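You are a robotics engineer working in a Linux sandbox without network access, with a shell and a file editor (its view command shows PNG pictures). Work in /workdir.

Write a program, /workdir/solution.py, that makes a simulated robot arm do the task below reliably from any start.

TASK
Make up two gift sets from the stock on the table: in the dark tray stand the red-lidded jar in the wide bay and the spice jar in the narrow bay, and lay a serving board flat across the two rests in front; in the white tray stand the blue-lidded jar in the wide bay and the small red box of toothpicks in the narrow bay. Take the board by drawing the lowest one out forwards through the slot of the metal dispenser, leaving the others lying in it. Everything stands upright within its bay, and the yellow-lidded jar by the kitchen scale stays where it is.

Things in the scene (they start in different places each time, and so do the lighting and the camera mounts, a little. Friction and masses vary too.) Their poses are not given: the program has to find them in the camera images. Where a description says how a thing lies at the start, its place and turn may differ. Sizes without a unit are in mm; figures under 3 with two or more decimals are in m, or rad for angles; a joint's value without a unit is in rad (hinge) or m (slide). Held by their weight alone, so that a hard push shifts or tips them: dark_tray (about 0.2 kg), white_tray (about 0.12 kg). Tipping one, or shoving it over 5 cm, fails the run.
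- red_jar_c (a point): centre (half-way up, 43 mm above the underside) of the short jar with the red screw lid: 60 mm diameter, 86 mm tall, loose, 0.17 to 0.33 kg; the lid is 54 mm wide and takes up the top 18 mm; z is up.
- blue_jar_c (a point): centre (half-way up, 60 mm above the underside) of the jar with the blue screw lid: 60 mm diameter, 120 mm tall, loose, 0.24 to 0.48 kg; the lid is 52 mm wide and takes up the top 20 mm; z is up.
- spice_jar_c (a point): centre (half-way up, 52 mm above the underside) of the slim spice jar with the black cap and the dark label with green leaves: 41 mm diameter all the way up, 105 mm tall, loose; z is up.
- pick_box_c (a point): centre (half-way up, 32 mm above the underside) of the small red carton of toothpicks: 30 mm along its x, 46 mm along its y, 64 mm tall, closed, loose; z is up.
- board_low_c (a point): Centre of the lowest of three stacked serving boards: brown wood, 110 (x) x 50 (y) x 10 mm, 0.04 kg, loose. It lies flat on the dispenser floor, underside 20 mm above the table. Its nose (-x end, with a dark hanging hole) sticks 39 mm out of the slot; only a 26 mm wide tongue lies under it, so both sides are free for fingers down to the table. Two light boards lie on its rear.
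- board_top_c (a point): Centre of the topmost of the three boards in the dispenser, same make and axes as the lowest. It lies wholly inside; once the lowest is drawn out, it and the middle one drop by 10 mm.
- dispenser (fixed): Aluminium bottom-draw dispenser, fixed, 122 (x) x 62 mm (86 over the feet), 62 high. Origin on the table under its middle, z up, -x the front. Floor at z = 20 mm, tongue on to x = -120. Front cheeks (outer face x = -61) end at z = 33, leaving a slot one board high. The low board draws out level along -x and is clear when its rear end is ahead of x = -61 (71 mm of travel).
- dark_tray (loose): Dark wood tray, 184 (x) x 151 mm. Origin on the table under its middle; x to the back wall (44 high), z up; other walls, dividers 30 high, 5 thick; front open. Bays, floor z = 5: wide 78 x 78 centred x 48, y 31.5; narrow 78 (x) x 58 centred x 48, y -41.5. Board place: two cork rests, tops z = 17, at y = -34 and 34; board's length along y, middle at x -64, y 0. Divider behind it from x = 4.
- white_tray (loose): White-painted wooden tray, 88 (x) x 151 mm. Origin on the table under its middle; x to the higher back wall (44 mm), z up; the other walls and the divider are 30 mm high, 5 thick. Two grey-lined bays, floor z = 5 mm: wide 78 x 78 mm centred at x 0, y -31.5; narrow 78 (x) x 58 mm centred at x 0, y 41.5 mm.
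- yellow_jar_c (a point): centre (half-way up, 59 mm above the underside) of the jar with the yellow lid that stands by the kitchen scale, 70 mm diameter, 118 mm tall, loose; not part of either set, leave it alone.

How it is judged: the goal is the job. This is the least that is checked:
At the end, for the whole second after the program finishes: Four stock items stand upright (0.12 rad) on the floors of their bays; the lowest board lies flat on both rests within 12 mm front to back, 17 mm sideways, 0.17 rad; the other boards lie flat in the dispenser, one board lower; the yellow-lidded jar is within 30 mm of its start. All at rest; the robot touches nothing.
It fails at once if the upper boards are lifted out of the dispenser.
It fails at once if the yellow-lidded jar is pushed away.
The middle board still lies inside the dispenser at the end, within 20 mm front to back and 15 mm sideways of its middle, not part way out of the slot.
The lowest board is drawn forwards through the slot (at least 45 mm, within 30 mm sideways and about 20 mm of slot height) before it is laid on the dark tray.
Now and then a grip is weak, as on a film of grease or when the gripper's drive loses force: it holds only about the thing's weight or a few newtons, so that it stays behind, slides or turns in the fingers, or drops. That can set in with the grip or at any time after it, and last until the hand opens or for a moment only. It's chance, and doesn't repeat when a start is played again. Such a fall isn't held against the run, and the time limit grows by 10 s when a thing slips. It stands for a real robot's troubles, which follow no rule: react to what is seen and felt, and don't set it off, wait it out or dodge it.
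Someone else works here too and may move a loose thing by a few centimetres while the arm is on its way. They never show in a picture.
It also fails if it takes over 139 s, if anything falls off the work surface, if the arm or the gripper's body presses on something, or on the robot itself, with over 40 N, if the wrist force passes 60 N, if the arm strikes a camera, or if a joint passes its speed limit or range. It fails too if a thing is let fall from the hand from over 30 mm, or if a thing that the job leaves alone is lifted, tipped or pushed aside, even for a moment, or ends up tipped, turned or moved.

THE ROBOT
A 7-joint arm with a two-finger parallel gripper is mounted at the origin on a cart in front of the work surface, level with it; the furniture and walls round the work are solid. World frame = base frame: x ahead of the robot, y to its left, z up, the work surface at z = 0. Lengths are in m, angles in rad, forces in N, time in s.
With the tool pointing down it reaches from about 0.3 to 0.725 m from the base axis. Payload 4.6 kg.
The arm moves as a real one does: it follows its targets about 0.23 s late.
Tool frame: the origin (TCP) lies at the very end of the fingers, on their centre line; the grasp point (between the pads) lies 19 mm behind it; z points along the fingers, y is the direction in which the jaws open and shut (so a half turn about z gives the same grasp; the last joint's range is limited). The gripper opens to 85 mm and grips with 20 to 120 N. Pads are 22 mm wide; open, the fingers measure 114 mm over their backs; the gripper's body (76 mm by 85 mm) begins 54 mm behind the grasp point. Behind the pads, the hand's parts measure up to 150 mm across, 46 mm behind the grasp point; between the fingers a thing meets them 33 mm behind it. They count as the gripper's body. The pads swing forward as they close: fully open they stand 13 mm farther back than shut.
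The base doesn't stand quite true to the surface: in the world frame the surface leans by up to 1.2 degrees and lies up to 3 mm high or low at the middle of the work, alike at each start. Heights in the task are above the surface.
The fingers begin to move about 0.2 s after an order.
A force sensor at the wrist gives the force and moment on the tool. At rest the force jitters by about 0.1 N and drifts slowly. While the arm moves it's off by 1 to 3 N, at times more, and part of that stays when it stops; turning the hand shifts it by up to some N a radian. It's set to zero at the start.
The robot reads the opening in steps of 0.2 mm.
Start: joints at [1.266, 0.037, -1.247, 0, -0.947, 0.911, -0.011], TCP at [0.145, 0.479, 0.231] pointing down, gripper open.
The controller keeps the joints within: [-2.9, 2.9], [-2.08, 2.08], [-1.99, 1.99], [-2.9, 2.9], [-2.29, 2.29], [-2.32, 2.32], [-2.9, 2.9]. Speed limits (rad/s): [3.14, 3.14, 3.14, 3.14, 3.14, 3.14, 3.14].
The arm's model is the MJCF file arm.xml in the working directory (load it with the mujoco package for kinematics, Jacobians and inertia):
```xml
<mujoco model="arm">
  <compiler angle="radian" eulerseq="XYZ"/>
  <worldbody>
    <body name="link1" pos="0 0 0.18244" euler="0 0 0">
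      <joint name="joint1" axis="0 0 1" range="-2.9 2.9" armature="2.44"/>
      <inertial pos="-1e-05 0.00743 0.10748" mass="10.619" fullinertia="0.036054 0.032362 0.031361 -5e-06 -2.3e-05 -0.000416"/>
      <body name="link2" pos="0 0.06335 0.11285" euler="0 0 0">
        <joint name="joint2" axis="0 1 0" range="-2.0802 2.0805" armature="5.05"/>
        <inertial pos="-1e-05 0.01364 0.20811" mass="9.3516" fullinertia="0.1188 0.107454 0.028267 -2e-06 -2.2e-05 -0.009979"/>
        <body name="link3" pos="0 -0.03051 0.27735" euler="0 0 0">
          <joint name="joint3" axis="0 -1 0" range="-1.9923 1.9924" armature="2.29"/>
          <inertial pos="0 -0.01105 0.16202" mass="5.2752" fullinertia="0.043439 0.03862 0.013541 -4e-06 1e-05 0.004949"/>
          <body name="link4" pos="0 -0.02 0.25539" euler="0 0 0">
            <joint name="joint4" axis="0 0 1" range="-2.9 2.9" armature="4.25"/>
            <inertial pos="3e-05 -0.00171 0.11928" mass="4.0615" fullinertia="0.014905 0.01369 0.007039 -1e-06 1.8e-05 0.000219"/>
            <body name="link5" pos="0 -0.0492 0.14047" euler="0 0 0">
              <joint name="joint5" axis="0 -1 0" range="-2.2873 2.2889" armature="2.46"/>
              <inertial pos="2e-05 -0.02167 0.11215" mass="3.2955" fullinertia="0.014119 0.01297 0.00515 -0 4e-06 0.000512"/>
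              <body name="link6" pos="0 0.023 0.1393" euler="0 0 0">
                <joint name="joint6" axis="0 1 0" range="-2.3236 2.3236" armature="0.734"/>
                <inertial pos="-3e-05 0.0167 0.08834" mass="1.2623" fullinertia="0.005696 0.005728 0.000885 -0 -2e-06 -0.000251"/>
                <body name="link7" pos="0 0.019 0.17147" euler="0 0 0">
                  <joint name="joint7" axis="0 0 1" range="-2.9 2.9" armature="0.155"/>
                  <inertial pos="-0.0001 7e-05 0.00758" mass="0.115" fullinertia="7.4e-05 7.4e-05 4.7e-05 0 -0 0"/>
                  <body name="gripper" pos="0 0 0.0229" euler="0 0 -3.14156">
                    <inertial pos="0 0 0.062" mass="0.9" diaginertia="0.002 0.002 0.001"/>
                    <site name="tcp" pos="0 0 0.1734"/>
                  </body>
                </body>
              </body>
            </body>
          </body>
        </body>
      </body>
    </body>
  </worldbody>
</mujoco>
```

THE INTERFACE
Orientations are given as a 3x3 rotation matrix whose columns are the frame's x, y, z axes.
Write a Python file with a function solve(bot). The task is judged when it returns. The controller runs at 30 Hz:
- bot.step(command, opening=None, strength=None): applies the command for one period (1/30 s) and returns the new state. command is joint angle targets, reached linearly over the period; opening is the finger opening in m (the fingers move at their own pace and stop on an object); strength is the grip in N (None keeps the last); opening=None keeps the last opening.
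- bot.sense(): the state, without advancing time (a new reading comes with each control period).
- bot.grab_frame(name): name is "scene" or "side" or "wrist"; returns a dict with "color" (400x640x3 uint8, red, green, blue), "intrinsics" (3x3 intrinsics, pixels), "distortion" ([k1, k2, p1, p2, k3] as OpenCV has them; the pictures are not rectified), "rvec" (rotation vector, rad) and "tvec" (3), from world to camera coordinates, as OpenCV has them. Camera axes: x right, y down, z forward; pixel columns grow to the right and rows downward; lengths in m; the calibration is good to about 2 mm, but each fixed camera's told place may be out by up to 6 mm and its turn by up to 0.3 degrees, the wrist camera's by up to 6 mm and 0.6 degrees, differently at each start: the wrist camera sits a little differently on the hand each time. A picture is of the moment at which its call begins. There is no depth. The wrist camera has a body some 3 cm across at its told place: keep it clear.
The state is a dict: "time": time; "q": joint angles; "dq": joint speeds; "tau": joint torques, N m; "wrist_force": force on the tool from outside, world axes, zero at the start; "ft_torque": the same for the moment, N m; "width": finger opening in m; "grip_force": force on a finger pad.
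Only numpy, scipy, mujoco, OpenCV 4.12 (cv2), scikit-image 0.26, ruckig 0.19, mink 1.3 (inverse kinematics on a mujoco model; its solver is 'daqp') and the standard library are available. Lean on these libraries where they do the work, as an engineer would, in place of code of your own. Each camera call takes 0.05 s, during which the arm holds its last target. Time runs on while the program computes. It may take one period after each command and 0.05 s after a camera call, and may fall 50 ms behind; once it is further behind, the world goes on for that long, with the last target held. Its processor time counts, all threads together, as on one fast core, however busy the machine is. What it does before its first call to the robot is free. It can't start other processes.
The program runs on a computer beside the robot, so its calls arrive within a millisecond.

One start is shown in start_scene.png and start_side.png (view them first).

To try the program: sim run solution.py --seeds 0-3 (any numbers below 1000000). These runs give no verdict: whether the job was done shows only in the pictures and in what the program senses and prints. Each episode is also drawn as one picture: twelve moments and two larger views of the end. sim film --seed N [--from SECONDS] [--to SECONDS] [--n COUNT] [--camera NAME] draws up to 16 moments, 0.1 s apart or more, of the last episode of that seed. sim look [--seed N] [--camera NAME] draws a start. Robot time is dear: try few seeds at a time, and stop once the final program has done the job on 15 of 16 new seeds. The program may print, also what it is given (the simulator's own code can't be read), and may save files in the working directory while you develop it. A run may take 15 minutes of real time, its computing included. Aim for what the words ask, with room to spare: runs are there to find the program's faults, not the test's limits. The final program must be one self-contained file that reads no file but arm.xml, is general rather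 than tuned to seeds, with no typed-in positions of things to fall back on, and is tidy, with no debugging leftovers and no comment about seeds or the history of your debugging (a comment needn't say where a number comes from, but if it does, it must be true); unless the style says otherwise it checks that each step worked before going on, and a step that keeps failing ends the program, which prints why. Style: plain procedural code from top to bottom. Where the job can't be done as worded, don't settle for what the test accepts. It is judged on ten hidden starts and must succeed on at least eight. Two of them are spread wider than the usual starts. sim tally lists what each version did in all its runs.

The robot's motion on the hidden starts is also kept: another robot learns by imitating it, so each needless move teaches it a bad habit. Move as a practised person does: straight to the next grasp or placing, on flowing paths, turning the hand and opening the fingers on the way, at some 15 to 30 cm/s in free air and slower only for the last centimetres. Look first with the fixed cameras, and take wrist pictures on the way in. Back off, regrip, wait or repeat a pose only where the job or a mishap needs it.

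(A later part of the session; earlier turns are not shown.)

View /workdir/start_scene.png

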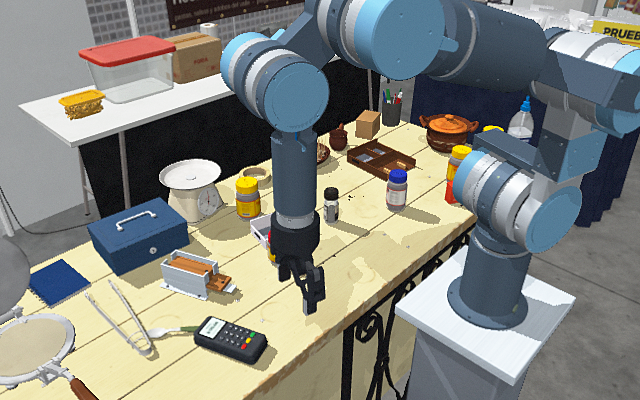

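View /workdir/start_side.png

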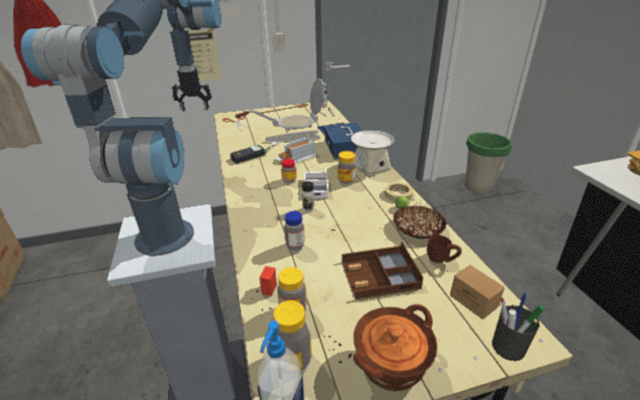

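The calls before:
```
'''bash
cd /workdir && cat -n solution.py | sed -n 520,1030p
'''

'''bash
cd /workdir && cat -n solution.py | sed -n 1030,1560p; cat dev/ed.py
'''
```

```text
   520	    sights = [(outline(name, pose, view, others), view) for view in views]
   521	    frame = pose_of(middle_of(name, pose)) if frame is None else frame
   522	    return fit_edges(sights, pose, spread, frame, reaches)
   523	
   524	
   525	def fit_mount(view):
   526	    """The correction to the wrist camera's told pose, from where it sees the dark open pads,
   527	    and the share of the pads' edges that were found."""
   528	    corners = np.array([(8.3, 47.5, -13), (8.3, 42.9, -13), (-11, 42.9, -13), (-11, 42.9, -29)]) * MM
   529	    points, along = [], []
   530	    for side in (-1, 1):
   531	        for start, end in itertools.pairwise(corners * (1, side, 1)):
   532	            points.extend(np.linspace(start, end, 16)[3:-3])
   533	            along.extend([unit(start - end) * side] * 10)
   534	    to_camera = np.linalg.inv(view["camera"]) @ view["tool"]
   535	    edges = (apply(to_camera, np.array(points)), np.array(along) @ to_camera[:3, :3].T,
   536	             np.tile((FINISH["black"], FINISH["backdrop"]), (len(points), 1)))
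   537	    spread = np.array([0.004, 0.004, 0.004, 0.003, 0.003, 0.01])
   538	    pose, support, _ = fit_edges([(edges, view)], view["camera"], spread, view["camera"],
   539	                                 (18, 9, 4, 3))
   540	    return np.linalg.inv(pose) @ view["camera"], support
   541	
   542	
   543	def explain(name, pose, view):
   544	    """Mark the pixels that this thing accounts for as unseen, so that no other claims them."""
   545	    for part in PARTS[name]:
   546	        corners = project(view, apply(pose, part["centre"] + CUBE * (part["half"] + 3 * MM)))
   547	        corners = np.int32(np.clip(corners, -5000, 5000))
   548	        (left, top), (right, bottom) = np.maximum([corners.min(0), corners.max(0) + 1], 0)
   549	        patch = view["codes"][top:bottom, left:right]
   550	        if patch.size:
   551	            inside = np.zeros(patch.shape, np.uint8)
   552	            cv2.fillConvexPoly(inside, cv2.convexHull(corners - (left, top)), 1)
   553	            patch[(inside > 0) & (EVIDENCE[part["finish"], patch] > 0.7)] = UNSEEN
   554	
   555	
   556	def table_cells(step, reach):
   557	    cells = grid(np.arange(0.26, reach, step), np.arange(-0.54, 0.54, step), (0.0,))
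   558	    radius = np.linalg.norm(cells, axis=1)
   559	    return cells[(radius > 0.27) & (radius < reach)]
   560	
   561	
   562	def find_standing(name, views, known, near=None):
   563	    """The best match for a thing standing clear of the known things, anywhere in reach or near
   564	    a place. The trays and the dispenser have their fronts to the robot's side of the table."""
   565	    yaws = {"dispenser": np.arange(-1.8, 1.9, 0.3), "dark_tray": np.arange(-1.5, 1.6, 0.3),
   566	            "white_tray": np.arange(-1.2, 1.3, 0.3), "pick_box": np.arange(0, 3, 0.52)}
   567	    step = 0.02 if SIZE[name].max() > 0.15 else 0.012
   568	    cells = table_cells(step, 0.85 if name.startswith("yellow") else 0.77)
   569	    if near is not None:
   570	        span = np.arange(-0.06, 0.061, step)
   571	        cells = grid(near[0] + span, near[1] + span, (0.0,))
   572	    else:
   573	        margin = max(SIZE[name][:2].min() / 2 - 0.015, MM)
   574	        for other, pose in known.items():
   575	            low, high = BOUNDS[other]
   576	            local = apply(np.linalg.inv(pose), cells)
   577	            cells = cells[((local < low - margin) | (local > high + margin)).any(1)]
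   578	    middle = cells.mean(0)
   579	    poses = [flat_pose(*middle, yaw) for yaw in yaws.get(name, [0.0])]
   580	    turns = (-0.15, 0, 0.15) if name in yaws else (0,)
   581	    return max((search_near(name, pose, views, step, step / 3, turns)
   582	                for _, pose in search(name, poses, cells - middle, views, 3)),
   583	               key=lambda match: match[0])
   584	
   585	
   586	def postures(name):
   587	    """Ways in which a fallen thing may lie or lean, each with its lowest point at z = 0."""
   588	    if name == "board":
   589	        angles = grid(np.arange(0, 6.2, 0.39), (0.3,), (0,)).tolist()
   590	        angles += grid(np.arange(0, 3.1, 0.26), (0,), (0,)).tolist()
   591	    else:
   592	        rolls = (0, np.pi / 2) if name == "pick_box" else (0,)
   593	        angles = grid(np.arange(0, 6.2, 0.524), (0.6, 1.1, np.pi / 2, 1.9), rolls).tolist()
   594	        angles += grid(np.arange(0, 3, 0.52) if name == "pick_box" else (0,), (0,), (0,)).tolist()
   595	    for turn in Rotation.from_euler("ZYZ", angles):
   596	        pose = pose_of(rotvec=turn.as_rotvec())
   597	        pose[:2, 3] = -pose[:2, 2] * SIZE[name][2] / 2
   598	        pose[2, 3] = -underside(name, pose)
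   599	        yield pose
   600	
   601	
   602	def underside(name, pose):
   603	    return apply(pose, SKIN[name])[:, 2].min()
   604	
   605	
   606	# ---------------------------------------------------------------- keeping track
   607	
   608	robot = {}  # the bot, its last state, the planned motion and the wrist camera's correction
   609	poses = {}  # where each thing is believed to be
   610	seen = {}  # when each thing was last confirmed by the wrist camera, and where the TCP then was
   611	riders = {}  # things that move with another: the board in its dispenser, placed things in trays
   612	held = {}  # the thing in the hand: name, pose in the tool frame, opening, how far it has slipped
   613	
   614	GOOD_FIT = 0.6
   615	
   616	
   617	def now():
   618	    return robot["state"]["time"]
   619	
   620	
   621	def look(camera):
   622	    """A picture with the robot blanked out. The first wrist pictures also calibrate its mount."""
   623	    state = robot["bot"].sense()
   624	    view = make_view(robot["bot"].grab_frame(camera), state)
   625	    if camera == "wrist":
   626	        if state["width"] > OPEN - MM and len(robot["mounts"]) < 7:
   627	            mount, support = fit_mount(view)
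   628	            if support > 0.88:
   629	                robot["mounts"].append([*mount[:3, 3], *cv2.Rodrigues(mount[:3, :3])[0].ravel()])
   630	                robot["mount"] = pose_of(*np.median(robot["mounts"], 0).reshape(2, 3))
   631	        set_camera(view, view["camera"] @ robot["mount"])
   632	    hide_robot(view, state, camera != "wrist")
   633	    return view
   634	
   635	
   636	def set_pose(name, pose):
   637	    for rider, carrier in riders.items():
   638	        if carrier == name and rider in poses:
   639	            poses[rider] = pose @ np.linalg.inv(poses[name]) @ poses[rider]
   640	    poses[name] = pose
   641	
   642	
   643	def survey(wrist_views=(), again=None):
   644	    """Find, with the fixed cameras, each thing that the wrist camera has not confirmed."""
   645	    views = [look("scene"), look("side")]
   646	    for view, first in zip(views, robot.setdefault("first_views", views)):
   647	        view["codes"] = np.where(view["codes"] == UNSEEN, first["codes"], view["codes"])
   648	    views = [dict(view, codes=view["codes"].copy()) for view in (*views, *wrist_views)]
   649	    known = {name: poses[name] for name in poses if name in seen and name != again}
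   650	    for name, view in itertools.product(known, views):
   651	        explain(name, known[name], view)
   652	    for name in PARTS:
   653	        if name in known or name == "board":
   654	            continue
   655	        score, pose = find_standing(name, views, known, poses[name][:2, 3] if name in seen else None)
   656	        if score < 0.5 and name.startswith("yellow"):
   657	            poses.pop(name, None)
   658	            continue
   659	        set_pose(name, pose)
   660	        known[name] = pose
   661	        for view in views:
   662	            explain(name, pose, view)
   663	    poses.setdefault("board", poses["dispenser"] @ BOARD_IN_SLOT)
   664	    if not wrist_views:
   665	        robot["clutter"] = views
   666	
   667	
   668	def share_in_sight(name, view):
   669	    """How much of the thing the picture shows; of a stock jar, how much of its lid."""
   670	    points = apply(poses[name], EDGES[name][0][0] if name in JARS else SKIN[name])
   671	    return np.mean(codes_at(view, project(view, points)) != UNSEEN)
   672	
   673	
   674	def in_slot():
   675	    return riders.get("board") == "dispenser"
   676	
   677	
   678	def is_fallen(name):
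   679	    return name != "board" and lean(poses[name]) > 0.2
   680	
   681	
   682	def place_of(name):
   683	    tray, place = PLACES[name]
   684	    return poses[tray] @ place
   685	
   686	
   687	def support_height(name, pose):
   688	    """The height of what the thing rests on there: the table, a tray's floor or the two rests."""
   689	    if name == "board":
   690	        rests = apply(np.linalg.inv(pose) @ place_of(name), grid((-0.034, 0.034), (0,), (0,)))
   691	        if (np.abs(rests[:, :2]) < (0.058, 0.03)).all():
   692	            return 0.017
   693	    for tray in TRAYS:
   694	        x, y, _ = apply(np.linalg.inv(poses[tray]), middle_of(name, pose))
   695	        if abs(x) < SIZE[tray][0] / 2 and abs(y) < SIZE[tray][1] / 2:
   696	            return 0.005
   697	    return 0.0
   698	
   699	
   700	def settle(name, pose, slack=0.008):
   701	    """The pose squared up and put on its support, or None if the thing rests in no such way."""
   702	    up = np.abs(pose[2, :3]).argmax()
   703	    upright = up == 2
   704	    normal = pose[:3, up] * np.sign(pose[2, up])
   705	    if name in JARS and not upright:
   706	        normal = unit(np.array([0, 0, 1]) - pose[2, 2] * pose[:3, 2])
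   707	    if normal[2] < np.cos(0.12):
   708	        return None
   709	    centre = middle_of(name, pose)
   710	    level = pose_of(centre, np.cross(normal, (0, 0, 1))) @ pose_of(-centre) @ pose
   711	    if upright:
   712	        level = flat_pose(*level[:3, 3], heading(level[:, 0]))
   713	    gap = support_height(name, level) - underside(name, level)
   714	    return pose_of((0, 0, gap)) @ level if abs(gap) < slack else None
   715	
   716	
   717	def fit_in_slot(view):
   718	    """The board's fit when it can only have slid along the slot, as fit() returns it."""
   719	    dispenser = poses["dispenser"]
   720	    start = dispenser @ BOARD_IN_SLOT
   721	    shifts = np.arange(-0.08, 0.03, 0.004)[:, None] * dispenser[:3, 0]
   722	    guesses = [poses["board"], *(pose_of(shift) @ start for shift in shifts[::3])]
   723	    best = None
   724	    for guess in guesses:
   725	        if best is None or best[1] < 0.85:
   726	            other = fit("board", guess, [view], poses, IN_SLOT, dispenser)
   727	            if best is None or other[1] > best[1]:
   728	                best = other
   729	    return best
   730	
   731	
   732	def fit_around(name, start, view, spread, reach):
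   733	    """As fit(), looking around within this reach if the thing is not where it was."""
   734	    best = fit(name, start, [view], poses, spread)
   735	    if best[1] < 0.75 and reach and not is_fallen(name):
   736	        turns = (0,) if PARTS[name][0]["round"] else np.arange(-2, 3) * 0.15
   737	        if name == "pick_box":
   738	            turns = np.arange(-6, 6) * np.pi / 12
   739	        moved = search_near(name, start, [view], reach, 0.007, turns)[1]
   740	        moved = fit(name, moved, [view], poses, spread, reaches=(20, 14))[0]
   741	        second = fit(name, moved, [view], poses, spread, reaches=(10, 7, 4))
   742	        if second[1] > best[1] + 0.05:
   743	            return second
   744	    return best
   745	
   746	
   747	def track(name, view, reach):
   748	    """Refit a thing to a wrist picture. Returns whether the picture confirms it."""
   749	    spread = PROPPED if name in robot["propped"] else ON_TABLE
   750	    if name == "board" and in_slot():
   751	        pose, support, doubt = fit_in_slot(view)
   752	    else:
   753	        pose, support, doubt = fit_around(name, poses[name], view, spread, reach)
   754	    side_on = abs(pose[:3, 2] @ view["tool"][:3, 2]) < 0.9
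   755	    # A jar's curved profile and the dispenser's small parts are only roughly modelled.
   756	    good = 0.45 if side_on or name == "dispenser" else GOOD_FIT
   757	    if support > good and doubt[:2].max() < (1.5 * MM if spread is ON_TABLE else 5 * MM):
   758	        if name == "dispenser" and name in seen:  # it cannot move, so its fits are averaged
   759	            mean = (pose + poses[name]) / 2
   760	            pose = flat_pose(*mean[:3, 3], heading(mean[:, 0]))
   761	        set_pose(name, pose)
   762	        seen[name] = (now(), view["tool"][:3, 3])
   763	        return True
   764	    return False
   765	
   766	
   767	def track_held(view):
   768	    """Refit the held thing. The first picture shows how the pads have taken it. After that it can
   769	    only slide down, or, if its weight is not right below the pads, turn about the jaws' axis."""
   770	    name, tool = held["name"], view["tool"]
   771	    expected = poses[name] = tool @ held["pose"]
   772	    pads = tool @ pose_of((0, 0, -0.012))
   773	    if held.pop("fresh", False):
   774	        spread = np.maximum(AT_GRIP, TURNING * held["fallen"])
   775	        pose, support, _ = fit(name, expected, [view], poses, spread, pads, (10, 7, 4))
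   776	        if support > GOOD_FIT:
   777	            held["pose"] = np.linalg.inv(tool) @ pose
   778	        return
   779	    unmoved = fit(name, expected, [view], poses, np.minimum(SLIDING, 0.0002), pads, (4,))[1]
   780	    if unmoved > 0.75:
   781	        return
   782	    if name == "board" and in_slot():
   783	        spread = IN_SLOT
   784	        guesses = [pose_of(shift * poses["dispenser"][:3, 0]) @ expected for shift in (0, 0.008)]
   785	    elif name != "board" and not held["fallen"]:
   786	        spread = SLIDING
   787	        guesses = [pose_of((0, 0, -drop)) @ expected for drop in (0, 0.007, 0.014)]
   788	    else:
   789	        spread = TURNING
   790	        pivot = pads[:3, 3]
   791	        droop = unit(np.cross(middle_of(name, expected) - pivot, (0, 0, -1))) @ pads[:3, 1]
   792	        guesses = [pose_of(pivot, angle * np.sign(droop) * pads[:3, 1]) @ pose_of(-pivot) @ expected
   793	                   for angle in (0, 0.2, 0.45, 0.75, 1.1)]
   794	    pose, support = expected, 0.0
   795	    for guess in guesses:
   796	        if support < 0.8:
   797	            other = fit(name, guess, [view], poses, spread, pads)
   798	            if other[1] > support + 0.1:
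   799	                pose, support, _ = other
   800	    shift = np.linalg.norm(apply(pose, SKIN[name]) - apply(expected, SKIN[name]), axis=1).mean()
   801	    risen = middle_of(name, pose)[2] > middle_of(name, expected)[2] + MM
   802	    if support > max(GOOD_FIT, unmoved + 0.15) and shift > 2 * MM and (held["fallen"] or not risen):
   803	        held.update(pose=np.linalg.inv(tool) @ pose, slip=held["slip"] + shift)
   804	        poses[name] = pose
   805	
   806	
   807	def check_spot(name):
   808	    """Whether a wrist picture shows the thing at rest right below where it was last known to be."""
   809	    if not (name == "board" and in_slot() or name in robot["propped"]):
   810	        resting = settle(name, poses[name], slack=0.05)
   811	        if resting is None:
   812	            return False
   813	        poses[name] = resting
   814	    return track(name, look("wrist"), 0.021)
   815	
   816	
   817	def watch(targets):
   818	    """Take a wrist picture and update the held thing, the targets and all else in sight."""
   819	    view = look("wrist")
   820	    if held:
   821	        track_held(view)
   822	    for name in list(poses):
   823	        if name == held.get("name") or name not in targets and (
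   824	                name in riders or name == "dispenser" and name in seen):
   825	            continue
   826	        share = share_in_sight(name, view)
   827	        if share > (0.6 if name in seen and name not in targets else 0.3):
   828	            track(name, view, 0.056 if name in targets or name not in seen or share > 0.8 else 0)
   829	
   830	
   831	# ---------------------------------------------------------------- clearance
   832	
   833	def obstacles(skip):
   834	    points = np.concatenate([apply(pose, SKIN[name]) for name, pose in poses.items()
   835	                             if name not in skip])
   836	    return points[points[:, 2] > 0.012]
   837	
   838	
   839	def column_gaps(hands, columns, points):
   840	    """For each hand pose, column and point: the level gap between the column and the point, and
   841	    how far the column's lower end is above the point."""
   842	    ends, radii = columns
   843	    ends = np.array([apply(hand_matrix(hand), ends) for hand in hands])
   844	    ends[..., 2] -= radii * np.abs(np.sin(hands[:, 4:]))
   845	    low, high = ends.min((0, 1))[:2] - 0.09, ends.max((0, 1))[:2] + 0.09
   846	    points = points[((points[:, :2] > low) & (points[:, :2] < high)).all(1)]
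   847	    dx, dy, dz = (np.float32(ends[..., i, None]) - np.float32(points[:, i]) for i in range(3))
   848	    return np.sqrt(dx * dx + dy * dy) - np.float32(radii)[:, None], dz
   849	
   850	
   851	def safe_heights(hands, opening):
   852	    """The TCP heights at which the hand and its load pass over everything near these poses."""
   853	    ends, radii = hand_columns(opening)
   854	    if held:
   855	        size = SIZE[held["name"]]
   856	        spare = (size[:2] - size[:2].min()) / 2
   857	        load = np.unique(grid((-1, 0, 1), (-1, 0, 1), (0, 1)) * (*spare, size[2]), axis=0)
   858	        ends = np.r_[ends, apply(held["pose"], load)]
   859	        radii = np.r_[radii, [size[:2].min() * 0.6] * len(load)]
   860	    gap, above = column_gaps(hands, (ends, radii), obstacles([held.get("name")]))
   861	    climb = 0.014 - above - 4 * np.maximum(gap - 0.012, 0)
   862	    over_things = hands[:, 2] + climb.max((1, 2), initial=-1)
   863	    lowest = np.array([apply(hand_matrix(hand), ends)[:, 2].min() for hand in hands])
   864	    return np.maximum(over_things, hands[:, 2] - lowest + (0.025 if held else 0.04))
   865	
   866	
   867	def room_around(hands, opening, skip):
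   868	    """For each hand pose, the level gap between the hand and the nearest thing not skipped."""
   869	    gap, above = column_gaps(np.array(hands), hand_columns(opening), obstacles(skip))
   870	    return np.where(above < 0.005, gap, 1).min((1, 2), initial=1)
   871	
   872	
   873	def choose(hands, near, opening, name, extra=0.0):
   874	    """The hand pose with the best mix of room around it and little turning, and its cost."""
   875	    hands = np.array(hands)
   876	    azimuth = np.arctan2(hands[:, 1], hands[:, 0])
   877	    hands[:, 3] = azimuth + wrap(hands[:, 3] - azimuth)
   878	    room = room_around(hands, opening, [name])
   879	    twist = np.abs(hands[:, 3] - azimuth)
   880	    turn = (np.abs(hands - robot["motion"][0]) + 0.7 * np.abs(hands - near))[:, 3:].sum(1)
   881	    cost = (turn / 1.7 + 0.3 * twist + 20 * np.maximum(twist - 2.3, 0) + extra
   882	            + 60 * np.maximum(0.02 - room, 0) + 400 * np.maximum(0.005 - room, 0)
   883	            + 12 * (room < 0))
   884	    # A tilted hand had better not lean out over the far side of the table, where other goods stand.
   885	    cost += 2 * np.maximum(np.sin(hands[:, 4]) * np.cos(twist), 0)
   886	    for i in cost.argsort():
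   887	        if abs(hands[i, 4]) < 0.2 or reachable(hands[i]):
   888	            return hands[i], cost[i]
   889	    return hands[cost.argmin()], cost.min() + 30
   890	
   891	
   892	# ---------------------------------------------------------------- moving
   893	
   894	IK = mink.Configuration(ARM)
   895	IK_TOOL = mink.FrameTask("tcp", "site", position_cost=1.0, orientation_cost=0.5, lm_damping=1e-4)
   896	IK_POSTURE = mink.PostureTask(ARM, 0.002 * np.array([0, 1, 1, 3, 1, 1, 0]))
   897	IK_LIMITS = [mink.ConfigurationLimit(ARM, min_distance_from_limits=0.08)]
   898	LEAD = 0.12  # the targets run this far ahead of the plan, to make up for part of the arm's lag
   899	FLAT, UP = [0, 1, 3, 4], [2]
   900	SPEED = np.array([0.28, 0.28, 0.22, 1.5, 0.9])
   901	ACCELERATION = np.array([0.7, 0.7, 0.9, 3.5, 2.0])
   902	JERK = np.array([5.0, 5.0, 7.0, 25.0, 12.0])
   903	LANDING_BRAKE = 0.4  # a load is lowered with this gentle deceleration
   904	FEELING_SPEED = 0.04  # for going down where the fingers may well meet something
   905	PICTURE_INTERVAL = 0.3
   906	BLOCKED = "the hand met something"
   907	NOT_YET = "something else has to be moved first"
   908	WEAK_GRIP = 13.0
   909	SLIP = 8 * MM  # a held thing that has shifted by more is put down and gripped afresh
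   910	
   911	
   912	def solve_joints(hand, q, rounds=3):
   913	    IK.update(q)
   914	    IK_TOOL.set_target(mink.SE3.from_matrix(hand_matrix(hand)))
   915	    for _ in range(rounds):
   916	        step = mink.solve_ik(IK, [IK_TOOL, IK_POSTURE], 1.0, "daqp", 1e-6, limits=IK_LIMITS)
   917	        IK.integrate_inplace(step * min(1, 0.4 / (np.abs(step).max() + 1e-9)), 1.0)
   918	    return IK.q.copy()
   919	
   920	
   921	def reachable(hand):
   922	    """Whether the arm can hold this tilted pose, and the same 8 cm higher, with its wrist above
   923	    the stock and above the taller goods that stand around the work."""
   924	    q = IK_POSTURE.target_q.copy()
   925	    q[0] = heading(hand)
   926	    q[6] = q[0] - hand[3]
   927	    for pose in (hand + (0, 0, 0.08, 0, 0), hand):
   928	        q = solve_joints(pose, q, 10)
   929	        if np.abs(tool_pose(q) - hand_matrix(pose)).max() > 2 * MM:
   930	            return False
   931	    x, y, z = ARM_DATA.xpos[5:7].T
   932	    return (z > np.where((np.abs(y) < 0.3) & (x < 0.65), 0.22, 0.33)).all()
   933	
   934	
   935	def hold_still():
   936	    """Drop the planned motion and take the hand's present pose as the plan."""
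   937	    tool = tool_pose(robot["state"]["q"])
   938	    yaw = heading(tool[:, 1]) + np.pi / 2
   939	    azimuth = heading(tool[:, 3])
   940	    tilt = np.arctan2(-tool[:2, 2] @ (np.cos(yaw), np.sin(yaw)), -tool[2, 2])
   941	    robot["motion"] = np.zeros((3, 5))
   942	    robot["motion"][0] = *tool[:3, 3], azimuth + wrap(yaw - azimuth), tilt
   943	    robot.update(clock=now(), goal=None)
   944	
   945	
   946	def plan(axes, goal, speed):
   947	    """A smooth trajectory of these axes from the planned motion to the goal, or to a stop."""
   948	    task = ruckig.InputParameter(len(axes))
   949	    motion = np.where(np.abs(robot["motion"]) < 1e-7, 0, robot["motion"])[:, axes]
   950	    task.current_position, task.current_velocity, task.current_acceleration = motion
   951	    task.max_velocity, task.max_acceleration, task.max_jerk = (
   952	        speed[axes], ACCELERATION[axes], JERK[axes])
   953	    task.synchronization = ruckig.Synchronization.Phase
   954	    if goal is None:
   955	        task.control_interface = ruckig.ControlInterface.Velocity
   956	    else:
   957	        task.target_position = np.where(np.abs(goal[axes] - motion[0]) < 1e-7, motion[0], goal[axes])
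   958	        if held and axes == UP and goal[2] < motion[0, 0] - 1.3 * motion[1, 0] ** 2:
   959	            task.min_acceleration, task.max_acceleration = -ACCELERATION[UP], [LANDING_BRAKE]
   960	    trajectory = ruckig.Trajectory(len(axes))
   961	    try:
   962	        ruckig.Ruckig(len(axes)).calculate(task, trajectory)
   963	    except ruckig.RuckigError:
   964	        task.synchronization = ruckig.Synchronization.No
   965	        ruckig.Ruckig(len(axes)).calculate(task, trajectory)
   966	    return trajectory
   967	
   968	
   969	def advance(flat, up, lead=LEAD):
   970	    """Follow the two trajectories for one period, plus the time spent since the last."""
   971	    elapsed = min(robot["bot"].sense()["time"] - robot["clock"], 0.07) + PERIOD
   972	    robot["motion"][:, FLAT] = flat.at_time(elapsed)
   973	    robot["motion"][:, UP] = up.at_time(elapsed)
   974	    change = solve_joints(robot["motion"][0] + lead * robot["motion"][1], robot["q"]) - robot["q"]
   975	    robot["q"] = robot["q"] + change * min(1, 2.8 * elapsed / (np.abs(change).max() + 1e-9))
   976	    robot["state"] = robot["bot"].step(robot["q"], robot["opening"], robot["strength"])
   977	    robot["clock"] = now()
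   978	    if push() < 6:
   979	        robot["free_force"] += 0.02 * (robot["state"]["wrist_force"] - robot["free_force"])
   980	
   981	
   982	def wait(seconds, until=lambda: False):
   983	    """Finish the move under way, or brake if it was broken off, for at most this long."""
   984	    end = now() + seconds
   985	    while now() < end and not until():
   986	        advance(plan(FLAT, robot["goal"], SPEED), plan(UP, robot["goal"], SPEED))
   987	
   988	
   989	def push():
   990	    return np.linalg.norm(robot["state"]["wrist_force"] - robot["free_force"])
   991	
   992	
   993	def dropped():
   994	    state = robot["state"]
   995	    return bool(held) and state["width"] < held["width"] - 2 * MM and state["grip_force"] < 1
   996	
   997	
   998	def slipping():
   999	    return bool(held) and (held["slip"] > SLIP or robot["state"]["grip_force"] < WEAK_GRIP)
  1000	
  1001	
  1002	def halt():
  1003	    """Stop at once, pulling up a little against a downward motion or a hard push."""
  1004	    sinking = min(robot["motion"][1, 2], 0)
  1005	    hold_still()
  1006	    robot["motion"][0, 2] += max(-0.06 * sinking, 3 * MM * (push() > 20))
  1007	    wait(PERIOD)
  1008	
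  1009	
  1010	def travel(aim, name, targets=(), opening=None, direct=0.0, mind_slips=True,
  1011	           wanted=lambda: True):
  1012	    """Move to the goal aim(previous goal): up, over what is in the way and down, in one flowing
  1013	    path, or straight at the speed given as direct. Wrist pictures renew the goal, and the hand
  1014	    goes down only once they have confirmed the targets from nearby. Returns what went wrong."""
  1015	    goal = aim(robot["motion"][0])
  1016	    span = np.abs(goal - robot["motion"][0])[:2] + 1e-6
  1017	    speed = SPEED.copy()
  1018	    speed[:2] = (direct or SPEED[0]) * span.max() / np.hypot(*span)
  1019	    robot["goal"] = None
  1020	    start = now()
  1021	    next_picture = start + (0.06 if held.get("fresh") else 0.25)
  1022	    hovering, strain, force_limit = 0, 0, np.inf
  1023	    crossing = descending = False
  1024	    while now() < start + 12:
  1025	        hand, velocity, _ = robot["motion"].copy()
  1026	        distance = np.linalg.norm((goal - hand)[:2])
  1027	        way = np.linspace(hand, goal, 2 + int(distance / 0.03 + abs(goal[3] - hand[3]) / 0.3))
  1028	        width = max(robot["state"]["width"], opening or 0)
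  1029	        needed = safe_heights(way, width)
  1030	        gate = max(needed[-1], goal[2])
```

```text
  1030	        gate = max(needed[-1], goal[2])
  1031	
  1032	        # Cross over once the climb under way will clear everything in time.
  1033	        climb = 0.15 * max(velocity[2], 0) + np.linspace(0, 0.45 * distance, len(way))
  1034	        clear = (hand[2] + climb + (0.012 if crossing else 0) >= needed).all()
  1035	        above_goal = distance < 0.008 and np.abs(goal - hand)[3:].max() < 0.1
  1036	        crossing = direct or clear or above_goal
  1037	        flat = plan(FLAT, goal if crossing else None, speed)
  1038	        # The fingers stay wide at first, while the wrist camera is calibrated on them.
  1039	        if opening and crossing and (opening > width - MM or descending or len(robot["mounts"]) >= 3):
  1040	            robot["opening"] = opening
  1041	
  1042	        # Go down once the hand will be in line with the goal when it passes the gate.
  1043	        to_gate = max(hand[2] - gate, 0) / SPEED[2] + 0.08
  1044	        miss = np.abs(np.array(flat.at_time(to_gate)[0]) - goal[FLAT])
  1045	        aligned = (miss < np.array([0.004, 0.004, 0.06, 0.06]) * (2 if descending else 1)).all()
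  1046	        confirmed = all(name in seen and seen[name][0] > start - 0.2
  1047	                        and np.linalg.norm(seen[name][1][:2] - goal[:2]) < 0.12 for name in targets)
  1048	        descending = direct or aligned and confirmed
  1049	        height = goal.copy()
  1050	        if not descending:
  1051	            funnel = gate + 0.015 + 0.4 * distance
  1052	            height[2] = max(needed.max() + 0.003, min(funnel, max(gate + 0.04, hand[2])))
  1053	        if descending and not direct and hand[2] < gate + 0.02 and (
  1054	                not held and is_fallen(name) or room_around([goal], opening or width, [name])[0] < 0):
  1055	            speed[2] = FEELING_SPEED
  1056	        up = plan(UP, height, speed)
  1057	        if descending and max(up.duration, flat.duration) < (0.06 if held else 0.18):
  1058	            robot["goal"] = goal
  1059	            advance(flat, up)
  1060	            return None
  1061	
  1062	        worth_a_look = not descending or hand[2] > (goal[2] + 0.015 if held else gate - 0.01)
  1063	        picture_due = now() >= next_picture and (worth_a_look or direct)
  1064	        force_limit = min(force_limit, max(12, push() + 8))
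  1065	        advance(flat, up, LEAD + 0.025 * bool(picture_due))
  1066	        # On the way up, a single jolt is only the load catching in the pads.
  1067	        strain = strain + 1 if push() > force_limit else 0
  1068	        if strain > (velocity[2] > 0.02):
  1069	            halt()
  1070	            landed = held and descending and velocity[2] < 0 and hand[2] < goal[2] + 0.012
  1071	            return None if landed else BLOCKED
  1072	        if dropped():
  1073	            if velocity[2] < 0:
  1074	                halt()
  1075	            return "it slipped out of the fingers"
  1076	        if picture_due:
  1077	            next_picture = now() + PICTURE_INTERVAL
  1078	            watch(targets)
  1079	            if not wanted():
  1080	                return NOT_YET
  1081	            goal = aim(goal)
  1082	            hovering += aligned and not confirmed
  1083	            if hovering > 3:
  1084	                return "the wrist camera does not find the " + " and the ".join(targets)
  1085	        if mind_slips and slipping() and (direct or not descending):
  1086	            return "the grip is failing"
  1087	    return "the hand did not arrive"
  1088	
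  1089	
  1090	def rise(height):
  1091	    """Go straight up to at least this height, levelling the hand once it is clear."""
  1092	    goal = robot["motion"][0].copy()
  1093	    goal[:2] += 0.2 * robot["motion"][1, :2]
  1094	    goal[2], goal[4] = max(goal[2], height), 0
  1095	    robot["goal"] = goal
  1096	    while True:
  1097	        clear = robot["motion"][0, 2] > goal[2] - 0.05
  1098	        flat, up = plan(FLAT, goal if clear else None, SPEED), plan(UP, goal, SPEED)
  1099	        advance(flat, up)
  1100	        if clear and max(flat.duration, up.duration) < PERIOD:
  1101	            return
  1102	
  1103	
  1104	# ---------------------------------------------------------------- grasping and placing
  1105	
  1106	GRASP_DEPTH = {"red_jar": 0.022, "blue_jar": 0.024, "spice_jar": 0.028, "pick_box": 0.019}
  1107	GRIP = 20.0
  1108	REACH = 0.78
  1109	SET_DOWN_GAP = 1.0 * MM
  1110	NOSE = 42 * MM  # the board is gripped this far ahead of its middle
  1111	DRAWN = -128 * MM  # where its middle is in the dispenser's frame once it is clear of the slot
  1112	
  1113	
  1114	def width_across(name, yaw):
  1115	    """The thing's size between jaws at this yaw."""
  1116	    if name in JARS:
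  1117	        return 2 * PARTS[name][0]["half"][0]
  1118	    return SIZE[name][np.abs((np.sin(yaw), -np.cos(yaw)) @ poses[name][:2, :3]).argmax()]
  1119	
  1120	
  1121	def grasp_opening(name):
  1122	    return OPEN if name in ("red_jar", "blue_jar") else 0.07
  1123	
  1124	
  1125	def fallen_grasps(name, pose):
  1126	    """A fallen thing is taken by its top, with the hand slanted part of the way towards its axis,
  1127	    or, where that is cramped, farther down and square on, to be moved clear first."""
  1128	    axis, height, hands = pose[:3, 2], SIZE[name][2], []
  1129	    floor = support_height(name, pose)
  1130	    ways = [(0.013, share * lean(pose)) for share in (0.45, 0.6, 0.3)]
  1131	    ways += [(share * height, lean(pose) - np.pi / 2) for share in (0.3, 0.5, 0.7)]
  1132	    for (depth, slant), side in itertools.product(ways, (-1, 1)):
  1133	        along = np.array([*-np.sin(slant) * unit(axis[:2]), -np.cos(slant)])
  1134	        tip = apply(pose, np.array([0, 0, height - depth])) + 0.015 * along
  1135	        tip -= along * max(floor + 0.012 - tip[2], 0) / np.cos(slant)
  1136	        hands.append((*tip, heading(side * axis), side * slant))
  1137	    return hands
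  1138	
  1139	
  1140	def grasps(name):
  1141	    """The hand poses from which the thing can be taken as it lies."""
  1142	    pose, height = poses[name], SIZE[name][2]
  1143	    if name == "board":
  1144	        axis = pose[:3, 0]
  1145	        if in_slot():
  1146	            tip = apply(pose, np.array([-NOSE, 0, -0.005]))
  1147	            return [(*tip[:2], tip[2] - setback(0.05), heading(poses["dispenser"][:, 0]), 0)]
  1148	        tips = apply(pose, grid(np.arange(-2, 3) * 0.02, (0,), (0.003,)))
  1149	        return [(*tip[:2], tip[2] - setback(0.05), heading(side * axis), -side * np.arcsin(axis[2]))
  1150	                for tip in tips for side in (-1, 1)]
  1151	    if not is_fallen(name):
  1152	        tip = apply(pose, np.array([0, 0, height - GRASP_DEPTH[name]]))
  1153	        yaws = (np.arange(24) * np.pi / 12 if name in JARS
  1154	                else heading(pose[:, 0]) + np.arange(4) * np.pi / 2)
  1155	        return [(*tip[:2], tip[2] - setback(width_across(name, yaw)), yaw, 0) for yaw in yaws]
  1156	    return fallen_grasps(name, pose)
  1157	
  1158	
  1159	def best_grasp(name, near):
  1160	    hands = np.array(grasps(name))
  1161	    cost = np.zeros(len(hands))
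  1162	    if is_fallen(name):
  1163	        square_on = np.array([abs(hand_matrix(hand)[:3, 2] @ poses[name][:3, 2]) for hand in hands]) < 0.1
  1164	        camera_below = hands[:, 4] > 0.1
  1165	        off_centre = np.linalg.norm(hands[:, :2] - middle_of(name, poses[name])[:2], axis=1)
  1166	        tilt_left = lean(poses[name]) - np.abs(hands[:, 4])
  1167	        cost = np.where(square_on, 11 + 30 * off_centre, 3 * tilt_left ** 2) + 5 * camera_below
  1168	    for tried in robot["blocked"]:
  1169	        cost += 6 * ((np.linalg.norm(hands[:, :3] - tried[:3], axis=1) < 0.012)
  1170	                     & (np.abs(np.sin(hands[:, 3] - tried[3])) < 0.4))
  1171	    return choose(hands, near, grasp_opening(name), name, cost)
  1172	
  1173	
  1174	def release_opening():
  1175	    return min(held["width"] + 0.022, OPEN)
  1176	
  1177	
  1178	def best_setting(place, near, any_yaw=False):
  1179	    """The hand pose that stands the held thing upright just above the place. If the hand would
  1180	    have to be almost level for that, it lays the thing there with its top towards the robot."""
  1181	    name, in_hand = held["name"], held["pose"]
  1182	    tilt = -np.arctan2(in_hand[0, 2], -in_hand[2, 2])
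  1183	    laying = held["fallen"] and abs(tilt) > 1.25
  1184	    tilt -= laying * np.sign(tilt) * np.pi / 2
  1185	    pose = hand_matrix((0, 0, 0, 0, tilt)) @ in_hand
  1186	    if name in JARS or any_yaw:
  1187	        yaws = near[3] + np.arange(24) * np.pi / 12
  1188	        extra = laying * 3 * np.cos(yaws + heading(pose[:, 2]) - heading(place[:, 3]))
  1189	    else:
  1190	        quarters = np.arange(0, 4, 2 if name == "board" else 1)
  1191	        yaws = heading(place[:, 0]) - heading(pose[:, 0]) + quarters * np.pi / 2
  1192	        extra = 3.0 * (quarters % 2)  # the carton fits its bay crosswise too, but more tightly
  1193	    foot = np.array([*middle_of(name, pose)[:2], underside(name, pose)])
  1194	    target = place[:3, 3] + (0, 0, SET_DOWN_GAP * (4 if held["fallen"] or abs(tilt) > 0.2 else 1))
  1195	    hands = [(*target - apply(flat_pose(0, 0, 0, yaw), foot), yaw, tilt) for yaw in yaws]
  1196	    if laying:
  1197	        regrips = [fallen_grasps(name, hand_matrix(hand) @ in_hand)[0] for hand in hands]
  1198	        extra += 10 * (room_around(regrips, grasp_opening(name), [name]) < 0.008)
  1199	    return choose(hands, near, release_opening(), name, extra)[0]
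  1200	
  1201	
  1202	def is_in_place(name):
  1203	    offset = np.linalg.inv(place_of(name)) @ poses[name]
  1204	    x, y, z = np.abs(middle_of(name, offset) - (0, 0, SIZE[name][2] / 2))
  1205	    if name == "board":
  1206	        return x < 0.012 and y < 0.008 and z < 0.004 and abs(offset[0, 0]) > np.cos(0.1)
  1207	    return max(x, y) < 0.024 and z < 0.004 and lean(offset) < 0.1
  1208	
  1209	
  1210	def close_on(name):
  1211	    """Grip the thing. Returns what went wrong, if anything."""
  1212	    expected = width_across(name, robot["goal"][3])
  1213	    fallen = is_fallen(name)
  1214	    robot.update(opening=expected - 0.01, strength=2 * GRIP if fallen else GRIP)
  1215	    ordered, force_limit = now(), push() + 10
  1216	    wait(0.2, lambda: push() > force_limit)
  1217	    if push() > force_limit:
  1218	        robot["opening"] = grasp_opening(name)
  1219	        halt()
  1220	        return BLOCKED
  1221	    if not robot["handled"]:
  1222	        # The arm now stands elsewhere, so the fixed cameras see what it hid at first.
  1223	        survey()
  1224	    wait(ordered + 0.8 - now(),
  1225	         lambda: robot["state"]["grip_force"] > 0.7 * robot["strength"] or push() > 35)
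  1226	    width = robot["state"]["width"]
  1227	    if abs(width - expected) > (0.012 if fallen else 0.008):
  1228	        robot["opening"] = grasp_opening(name)
  1229	        halt()
  1230	        return BLOCKED if width > expected else "the fingers closed on nothing"
  1231	    if robot["state"]["grip_force"] < WEAK_GRIP:
  1232	        return "the grip is weak"
  1233	    robot["propped"].discard(name)
  1234	    robot["handled"].add(name)
  1235	    in_hand = np.linalg.inv(tool_pose(robot["state"]["q"])) @ poses[name]
  1236	    if name not in JARS:
  1237	        # The pads turn a flat-sided thing square to themselves.
  1238	        side = in_hand[:3, np.abs(in_hand[1, :3]).argmax()]
  1239	        in_hand[:3, :3] = pose_of(rotvec=np.cross(side, (0, np.sign(side[1]), 0)))[:3, :3] @ in_hand[:3, :3]
  1240	    in_hand[1, 3] = 0
  1241	    held.update(name=name, pose=in_hand, width=width, slip=0.0, fresh=True, fallen=fallen)
  1242	    return None
  1243	
  1244	
  1245	def let_go():
  1246	    name, width = held["name"], robot["state"]["width"]
  1247	    poses[name] = tool_pose(robot["state"]["q"]) @ held["pose"]
  1248	    robot["opening"] = release_opening()
  1249	    held.clear()
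  1250	    wait(0.8, lambda: robot["state"]["width"] > min(width + 0.008, OPEN - MM))
  1251	
  1252	
  1253	def leave(name):
  1254	    """Start lifting the open hand away. Returns whether the thing is seen to stay as it was put."""
  1255	    robot["goal"] = robot["motion"][0] + (0, 0, 0.07, 0, 0)
  1256	    resting = settle(name, poses[name], slack=0.03)
  1257	    for _ in range(3 * (resting is not None)):
  1258	        wait(0.15)
  1259	        pose, support, _ = fit(name, resting, [look("wrist")], poses)
  1260	        if support > 0.4 and np.linalg.norm(pose[:3, 3] - resting[:3, 3]) < 0.008:
  1261	            poses[name] = pose
  1262	            return True
  1263	    return False
  1264	
  1265	
  1266	def draw_board():
  1267	    """Pull the board level out of the slot until its rear end is clear of the cheeks."""
  1268	    dispenser = poses["dispenser"]
  1269	    height = robot["motion"][0, 2] + 0.5 * MM
  1270	
  1271	    def aim(goal):
  1272	        middle = apply(np.linalg.inv(dispenser) @ hand_matrix(goal), held["pose"][:3, 3])
  1273	        shift = dispenser[:3, :3] @ (DRAWN - middle[0], -middle[1], 0)
  1274	        return np.array([*goal[:2] + shift[:2], height, *goal[3:]])
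  1275	
  1276	    trouble = travel(aim, "board", direct=0.13)
  1277	    if not trouble:
  1278	        del riders["board"]
  1279	    return trouble
  1280	
  1281	
  1282	def pick(name):
  1283	    """Take hold of a thing. Returns what went wrong, if anything."""
  1284	    if np.linalg.norm(middle_of(name, poses[name])[:2]) > REACH:
  1285	        return "it is out of reach"
  1286	    first_visit = name == "board" and in_slot() and name not in robot["handled"]
  1287	    targets = ("dispenser", name) if first_visit else (name,)
  1288	    trouble = (travel(lambda near: best_grasp(name, near)[0], name, targets, grasp_opening(name),
  1289	                      wanted=lambda: name != "board" or next_thing() == name)
  1290	               or close_on(name))
  1291	    if trouble == BLOCKED:
  1292	        robot["blocked"].append(best_grasp(name, robot["motion"][0])[0])
  1293	        rise(robot["motion"][0, 2] + 0.06)
  1294	    return trouble
  1295	
  1296	
  1297	def place(name):
  1298	    """Carry the held thing to its place and leave it there. Returns what went wrong, if anything."""
  1299	    tray = PLACES[name][0]
  1300	    trouble = ((draw_board() if name == "board" and in_slot() else None)
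  1301	               or travel(lambda near: best_setting(place_of(name), near), name, (tray,)))
  1302	    if trouble:
  1303	        return trouble
  1304	    let_go()
  1305	    if not (leave(name) and is_in_place(name)):
  1306	        return "it is not seen standing in its place"
  1307	    riders[name] = tray
  1308	    return None
  1309	
  1310	
  1311	def room_for_board(items):
  1312	    """The least room that these items leave the hand to take the board, draw it and lay it."""
  1313	    skip = [name for name in poses if name not in items]
  1314	    rests, taking = place_of("board"), grasps("board")
  1315	    laying = [(*apply(rests, np.array([-NOSE * side, 0, -0.008])), heading(side * rests[:, 0]), 0)
  1316	              for side in (-1, 1)]
  1317	    choices = [taking, laying]
  1318	    if in_slot():
  1319	        drawn = apply(poses["dispenser"], np.array([DRAWN - NOSE, 0, 0]))
  1320	        choices += [[hand] for hand in np.linspace(taking[0], (*drawn[:2], *taking[0][2:]), 4)]
  1321	    return min(room_around(hands, grasp_opening("board"), skip).max() for hands in choices)
  1322	
  1323	
  1324	def next_thing():
  1325	    """A fallen item first, then the board, unless an item is in its way; then the item that starts
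  1326	    the shortest round and is easy to get at."""
  1327	    left = [name for name in PLACES if name != "board" and name not in riders]
  1328	    hand = robot["motion"][0]
  1329	    if fallen := [name for name in left if is_fallen(name)]:
  1330	        return min(fallen, key=lambda name: best_grasp(name, hand)[1])
  1331	    if riders.get("board") not in TRAYS:
  1332	        if left and room_for_board(left) < 4 * MM:
  1333	            return min(left, key=lambda name: room_for_board([name]))
  1334	        return "board"
  1335	    if not left:
  1336	        return None
  1337	    carry = {name: np.linspace(poses[name][:2, 3], place_of(name)[:2, 3], 20) for name in left}
  1338	    effort = {name: 0.15 * best_grasp(name, hand)[1] for name in left}
  1339	    before = {}
  1340	    for first, later in itertools.permutations(left, 2):
  1341	        in_the_way = np.linalg.norm(carry[first] - carry[later][0], axis=1).min() < 0.075
  1342	        cramps = PLACES[first][0] == PLACES[later][0] and SIZE[first][2] > SIZE[later][2]
  1343	        before[first, later] = 2 * SIZE[later][2] * in_the_way + 0.08 * cramps
  1344	
  1345	    def cost(order):
  1346	        stops = [hand[:2]] + [stop for name in order for stop in carry[name][[0, -1]]]
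  1347	        return (np.linalg.norm(np.diff(stops, axis=0), axis=1).sum() + effort[order[0]]
  1348	                + sum(before[pair] for pair in itertools.combinations(order, 2)))
  1349	
  1350	    return min(itertools.permutations(left), key=cost)[0]
  1351	
  1352	
  1353	# ---------------------------------------------------------------- mishaps
  1354	
  1355	def steady():
  1356	    """Stop climbing at once, start braking, and see what has become of the held thing."""
  1357	    climb = robot["motion"][1, 2]
  1358	    if climb > 0:
  1359	        robot["motion"][:, 2] = tool_pose(robot["bot"].sense()["q"])[2, 3] + 0.12 * climb, 0, 0
  1360	    wait(0.2, dropped)
  1361	    if not dropped():
  1362	        watch(())
  1363	        wait(PERIOD)
  1364	
  1365	
  1366	def free_spot(name, near):
  1367	    """The nearest point of the table with room for the thing, and whether that is this one."""
  1368	    span = np.arange(-0.18, 0.181, 0.015)
  1369	    spots = np.r_[[near], near + grid(span, span)]
  1370	    room = KDTree(obstacles([name])[:, :2]).query(spots)[0] - SIZE[name][:2].max() / 2
  1371	    radius = np.linalg.norm(spots, axis=1)
  1372	    patches = np.c_[spots, np.zeros(len(spots))][:, None] + grid(*[(-0.04, 0, 0.04)] * 2, (0,))
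  1373	    cluttered = np.all([EVIDENCE[FINISH["table"], codes_at(view, project(view, patches))].mean(1) < -0.3
  1374	                        for view in robot["clutter"]], 0)
  1375	    low, high = (0.42, 0.62) if held["fallen"] else (0.31, 0.7)
  1376	    unfit = ((room < (0.035 if held["fallen"] else 0.012)) | (radius < low) | (radius > high)
  1377	             | (spots[:, 0] < 0.28) | cluttered)
  1378	    cramp = (0.07 - np.minimum(room, 0.07)) * (unfit | held["fallen"])
  1379	    best = (np.linalg.norm(spots - near, axis=1) + 5 * cramp + unfit).argmin()
  1380	    return spots[best], best == 0
  1381	
  1382	
  1383	def put_down():
  1384	    """Stand the held thing on the table right below it or on the nearest free spot, or in its
  1385	    place if that is as near, and let go. Returns what went wrong, if anything."""
  1386	    name, hand = held["name"], robot["motion"][0]
  1387	    braking = plan(FLAT, None, SPEED)
  1388	    ahead = braking.at_time(braking.duration)[0][:2] - tool_pose(robot["state"]["q"])[:2, 3]
  1389	    stop = middle_of(name, poses[name])[:2] + ahead
  1390	    spot, here = free_spot(name, stop)
  1391	    here = here and not held["fallen"] and (
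  1392	        safe_heights(hand[None], release_opening())[0] < hand[2] + 0.03)
  1393	    to_place = np.linalg.norm(place_of(name)[:2, 3] - stop) - np.linalg.norm(spot - stop)
  1394	    if name == "board" and in_slot() or underside(name, poses[name]) < 0.005 and not held["fallen"]:
  1395	        trouble = None
  1396	    elif to_place < 0.05 and not (here or held["fallen"]):
  1397	        trouble = travel(lambda near: best_setting(place_of(name), near), name, mind_slips=False)
  1398	    else:
  1399	        spot = flat_pose(*spot, 0.006 if name == "board" else 0)  # the tips reach below a board
  1400	        trouble = travel(lambda near: best_setting(spot, near, any_yaw=True), name,
  1401	                         direct=SPEED[0] * here, mind_slips=False)
  1402	    if not dropped():
  1403	        let_go()
  1404	    return trouble
  1405	
  1406	
  1407	def stand_up(name):
  1408	    """Stand or lay a fallen thing, now held, on the open table, to be taken afresh."""
  1409	    trouble = put_down() or (None if leave(name) else "it has not stayed as it was put")
  1410	    return trouble or ("it had to be moved clear first" if is_fallen(name) else None)
  1411	
  1412	
  1413	def gain(name, pose, views, others):
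  1414	    """How much better the pictures are explained with the thing at this pose than without it."""
  1415	    low, high = BOUNDS[name]
  1416	    points = apply(pose, low + SCATTER * (high - low))
  1417	    total = 0.0
  1418	    for view in views:
  1419	        codes = codes_at(view, project(view, points))
  1420	        present, absent = (GEOM_FINISH[cast(scene, view["eye"], points)[0]]
  1421	                           for scene in ({**others, name: pose}, others))
  1422	        total += np.mean(EVIDENCE[present, codes] - EVIDENCE[absent, codes])
  1423	    return total
  1424	
  1425	
  1426	def find_fallen(name, views, others):
  1427	    """The best match for a thing in any posture, most likely near where it was, and whether it is propped."""
  1428	    leftovers = [dict(view, codes=view["codes"].copy()) for view in views]
  1429	    for other, view in itertools.product(others, leftovers):
  1430	        explain(other, others[other], view)
  1431	    near = np.array([*middle_of(name, poses[name])[:2], 0])
  1432	    cells = table_cells(0.015, 0.9) - near
  1433	    nearby = np.linalg.norm(cells, axis=1) < 0.2
  1434	    ways = [pose_of(near) @ pose for pose in postures(name)]
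  1435	    span = np.arange(-0.027, 0.028, 0.009)
  1436	    matches = []
  1437	    for _, rough in [*search(name, ways[::3] + ways[-1:], cells[nearby], leftovers, 2),
  1438	                     *search(name, ways[::3] + ways[-1:], cells[~nearby], leftovers)]:
  1439	        centre = middle_of(name, rough)[:2]
  1440	        cramped = KDTree(obstacles([name])[:, :2]).query(centre)[0] < SIZE[name].max() / 2 + 0.01
  1441	        shifts = grid(*(centre - near[:2])[:, None] + span, (0, 0.015, 0.03) if cramped else (0,))
  1442	        ranked = sorted((search(name, [way], shifts, leftovers)[0][1] for way in ways),
  1443	                        key=lambda pose: -gain(name, pose, views, others))
  1444	        resting = [settle(name, pose, slack=0.05) for pose in ranked]
  1445	        tries = [(pose, False) for pose in resting if pose is not None][:3]
  1446	        tries += [(pose, True) for pose in ranked[:4 * cramped]]
  1447	        for pose, propped in tries:
  1448	            for reaches in ((20, 14), (10, 7), (7, 4)):
  1449	                pose, support, _ = fit(name, pose, views, others, ANY_WAY if propped else ON_TABLE,
  1450	                                       reaches=reaches)
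  1451	            score = gain(name, pose, views, others) * (0.5 + support)
  1452	            if not propped or underside(name, pose) > -0.004 and settle(name, pose) is None:
  1453	                matches.append((score * (0.85 if propped else 1), pose, propped))
  1454	    return max(matches, key=lambda match: match[0])[1:]
  1455	
  1456	
  1457	def relocate(name):
  1458	    """Find a thing again wherever it has got to, once it has come to rest."""
  1459	    others = {other: pose for other, pose in poses.items() if other != name}
  1460	    riders.pop(name, None)
  1461	    for _ in range(3):
  1462	        views = [look(camera) for camera in ("scene", "side", "wrist")]
  1463	        for view, clutter in zip(views, robot["clutter"]):
  1464	            # What stood on the table from the start is not the thing, however like it.
  1465	            evidence = EVIDENCE[:, clutter["codes"]]
  1466	            view["codes"][(evidence[FINISH["table"]] < -0.5)
  1467	                          | (evidence[[part["finish"] for part in PARTS[name]]] > 0.7).any(0)] = UNSEEN
  1468	        pose, propped = find_fallen(name, views, others)
  1469	        centre = middle_of(name, pose)
  1470	        away = (centre - middle_of(name, poses[name])) * (1, 1, 0) if abs(pose[2, 2]) < 0.3 else (0, 0, 1)
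  1471	        if name not in JARS and pose[:3, 2] @ away < 0:
  1472	            # The carton's ends look alike; its top is taken to have fallen the farther.
  1473	            pose = pose @ pose_of((0, 0, SIZE[name][2]), (np.pi, 0, 0))
  1474	        poses[name] = pose
  1475	        robot["propped"] = robot["propped"] - {name} | ({name} if propped else set())
  1476	        view = look("wrist")
  1477	        robot["state"] = robot["bot"].sense()
  1478	        if share_in_sight(name, view) < 0.5 or track(name, view, 0) and (
  1479	                np.linalg.norm(middle_of(name, poses[name]) - centre) < 0.01):
  1480	            return
  1481	
  1482	
  1483	def found_standing_elsewhere(name):
  1484	    """Survey the whole table again for a thing that has not yet been in the hand."""
  1485	    if name in robot["handled"] or is_fallen(name):
  1486	        return False
  1487	    before = poses[name][:3, 3]
  1488	    seen.pop("dispenser" if name == "board" else name, None)
  1489	    survey([look("wrist")])
  1490	    return name == "board" or np.linalg.norm(poses[name][:3, 3] - before) > 0.1
  1491	
  1492	
  1493	def recover(name):
  1494	    """Get into a state from which the thing can be tried again."""
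  1495	    if slipping():
  1496	        steady()
  1497	        if not slipping():
  1498	            return
  1499	    if not dropped() and (slipping() or held and name == "board" and in_slot()):
  1500	        put_down()
  1501	    if dropped():
  1502	        held.clear()
  1503	    if held:
  1504	        rise(robot["motion"][0, 2] + 0.04)
  1505	        survey([look("wrist")], again=PLACES[name][0])
  1506	        return
  1507	    robot["opening"] = grasp_opening(name)
  1508	    wait(0.8, lambda: robot["state"]["width"] > robot["opening"] - 0.01)
  1509	    if not check_spot(name):
  1510	        rise(0.17)
  1511	        if not check_spot(name) and not found_standing_elsewhere(name):
  1512	            relocate(name)
  1513	    if is_in_place(name):
  1514	        riders[name] = PLACES[name][0]
  1515	
  1516	
  1517	# ---------------------------------------------------------------- the job
  1518	
  1519	ATTEMPTS = 8
  1520	
  1521	
  1522	def solve(bot):
  1523	    state = bot.sense()
  1524	    robot.update(bot=bot, state=state, q=state["q"], opening=OPEN, strength=GRIP,
  1525	                 free_force=np.zeros(3), mount=np.eye(4), mounts=[], propped=set(), blocked=[],
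  1526	                 handled=set())
  1527	    riders["board"] = "dispenser"
  1528	    IK_POSTURE.set_target(state["q"])
  1529	    hold_still()
  1530	    survey()
  1531	    failures = dict.fromkeys(PLACES, 0)
  1532	    while name := held.get("name") or next_thing():
  1533	        trouble = (None if held else pick(name)) or (stand_up if held["fallen"] else place)(name)
  1534	        if trouble and trouble != NOT_YET:
  1535	            print(f"{now():.1f} s, {name}: {trouble}")
  1536	            failures[name] += 1
  1537	            if failures[name] == ATTEMPTS:
  1538	                print(f"Stopping: {ATTEMPTS} attempts at the {name} have failed.")
  1539	                wait(0.5)
  1540	                return
  1541	            recover(name)
  1542	    rise(robot["goal"][2] if robot["goal"] is not None else 0.17)
  1543	    print(f"Both gift sets are made up after {now():.1f} s.")
s=open('/workdir/solution.py').read()
def sub(a,b,new):
    global s
    i=s.index(a);j=s.index(b,i) if b else len(s);s=s[:i]+new+s[j:]
def rep(a,b):
    global s
    assert a in s,a
    s=s.replace(a,b)
def save(): open('/workdir/solution.py','w').write(s)
```

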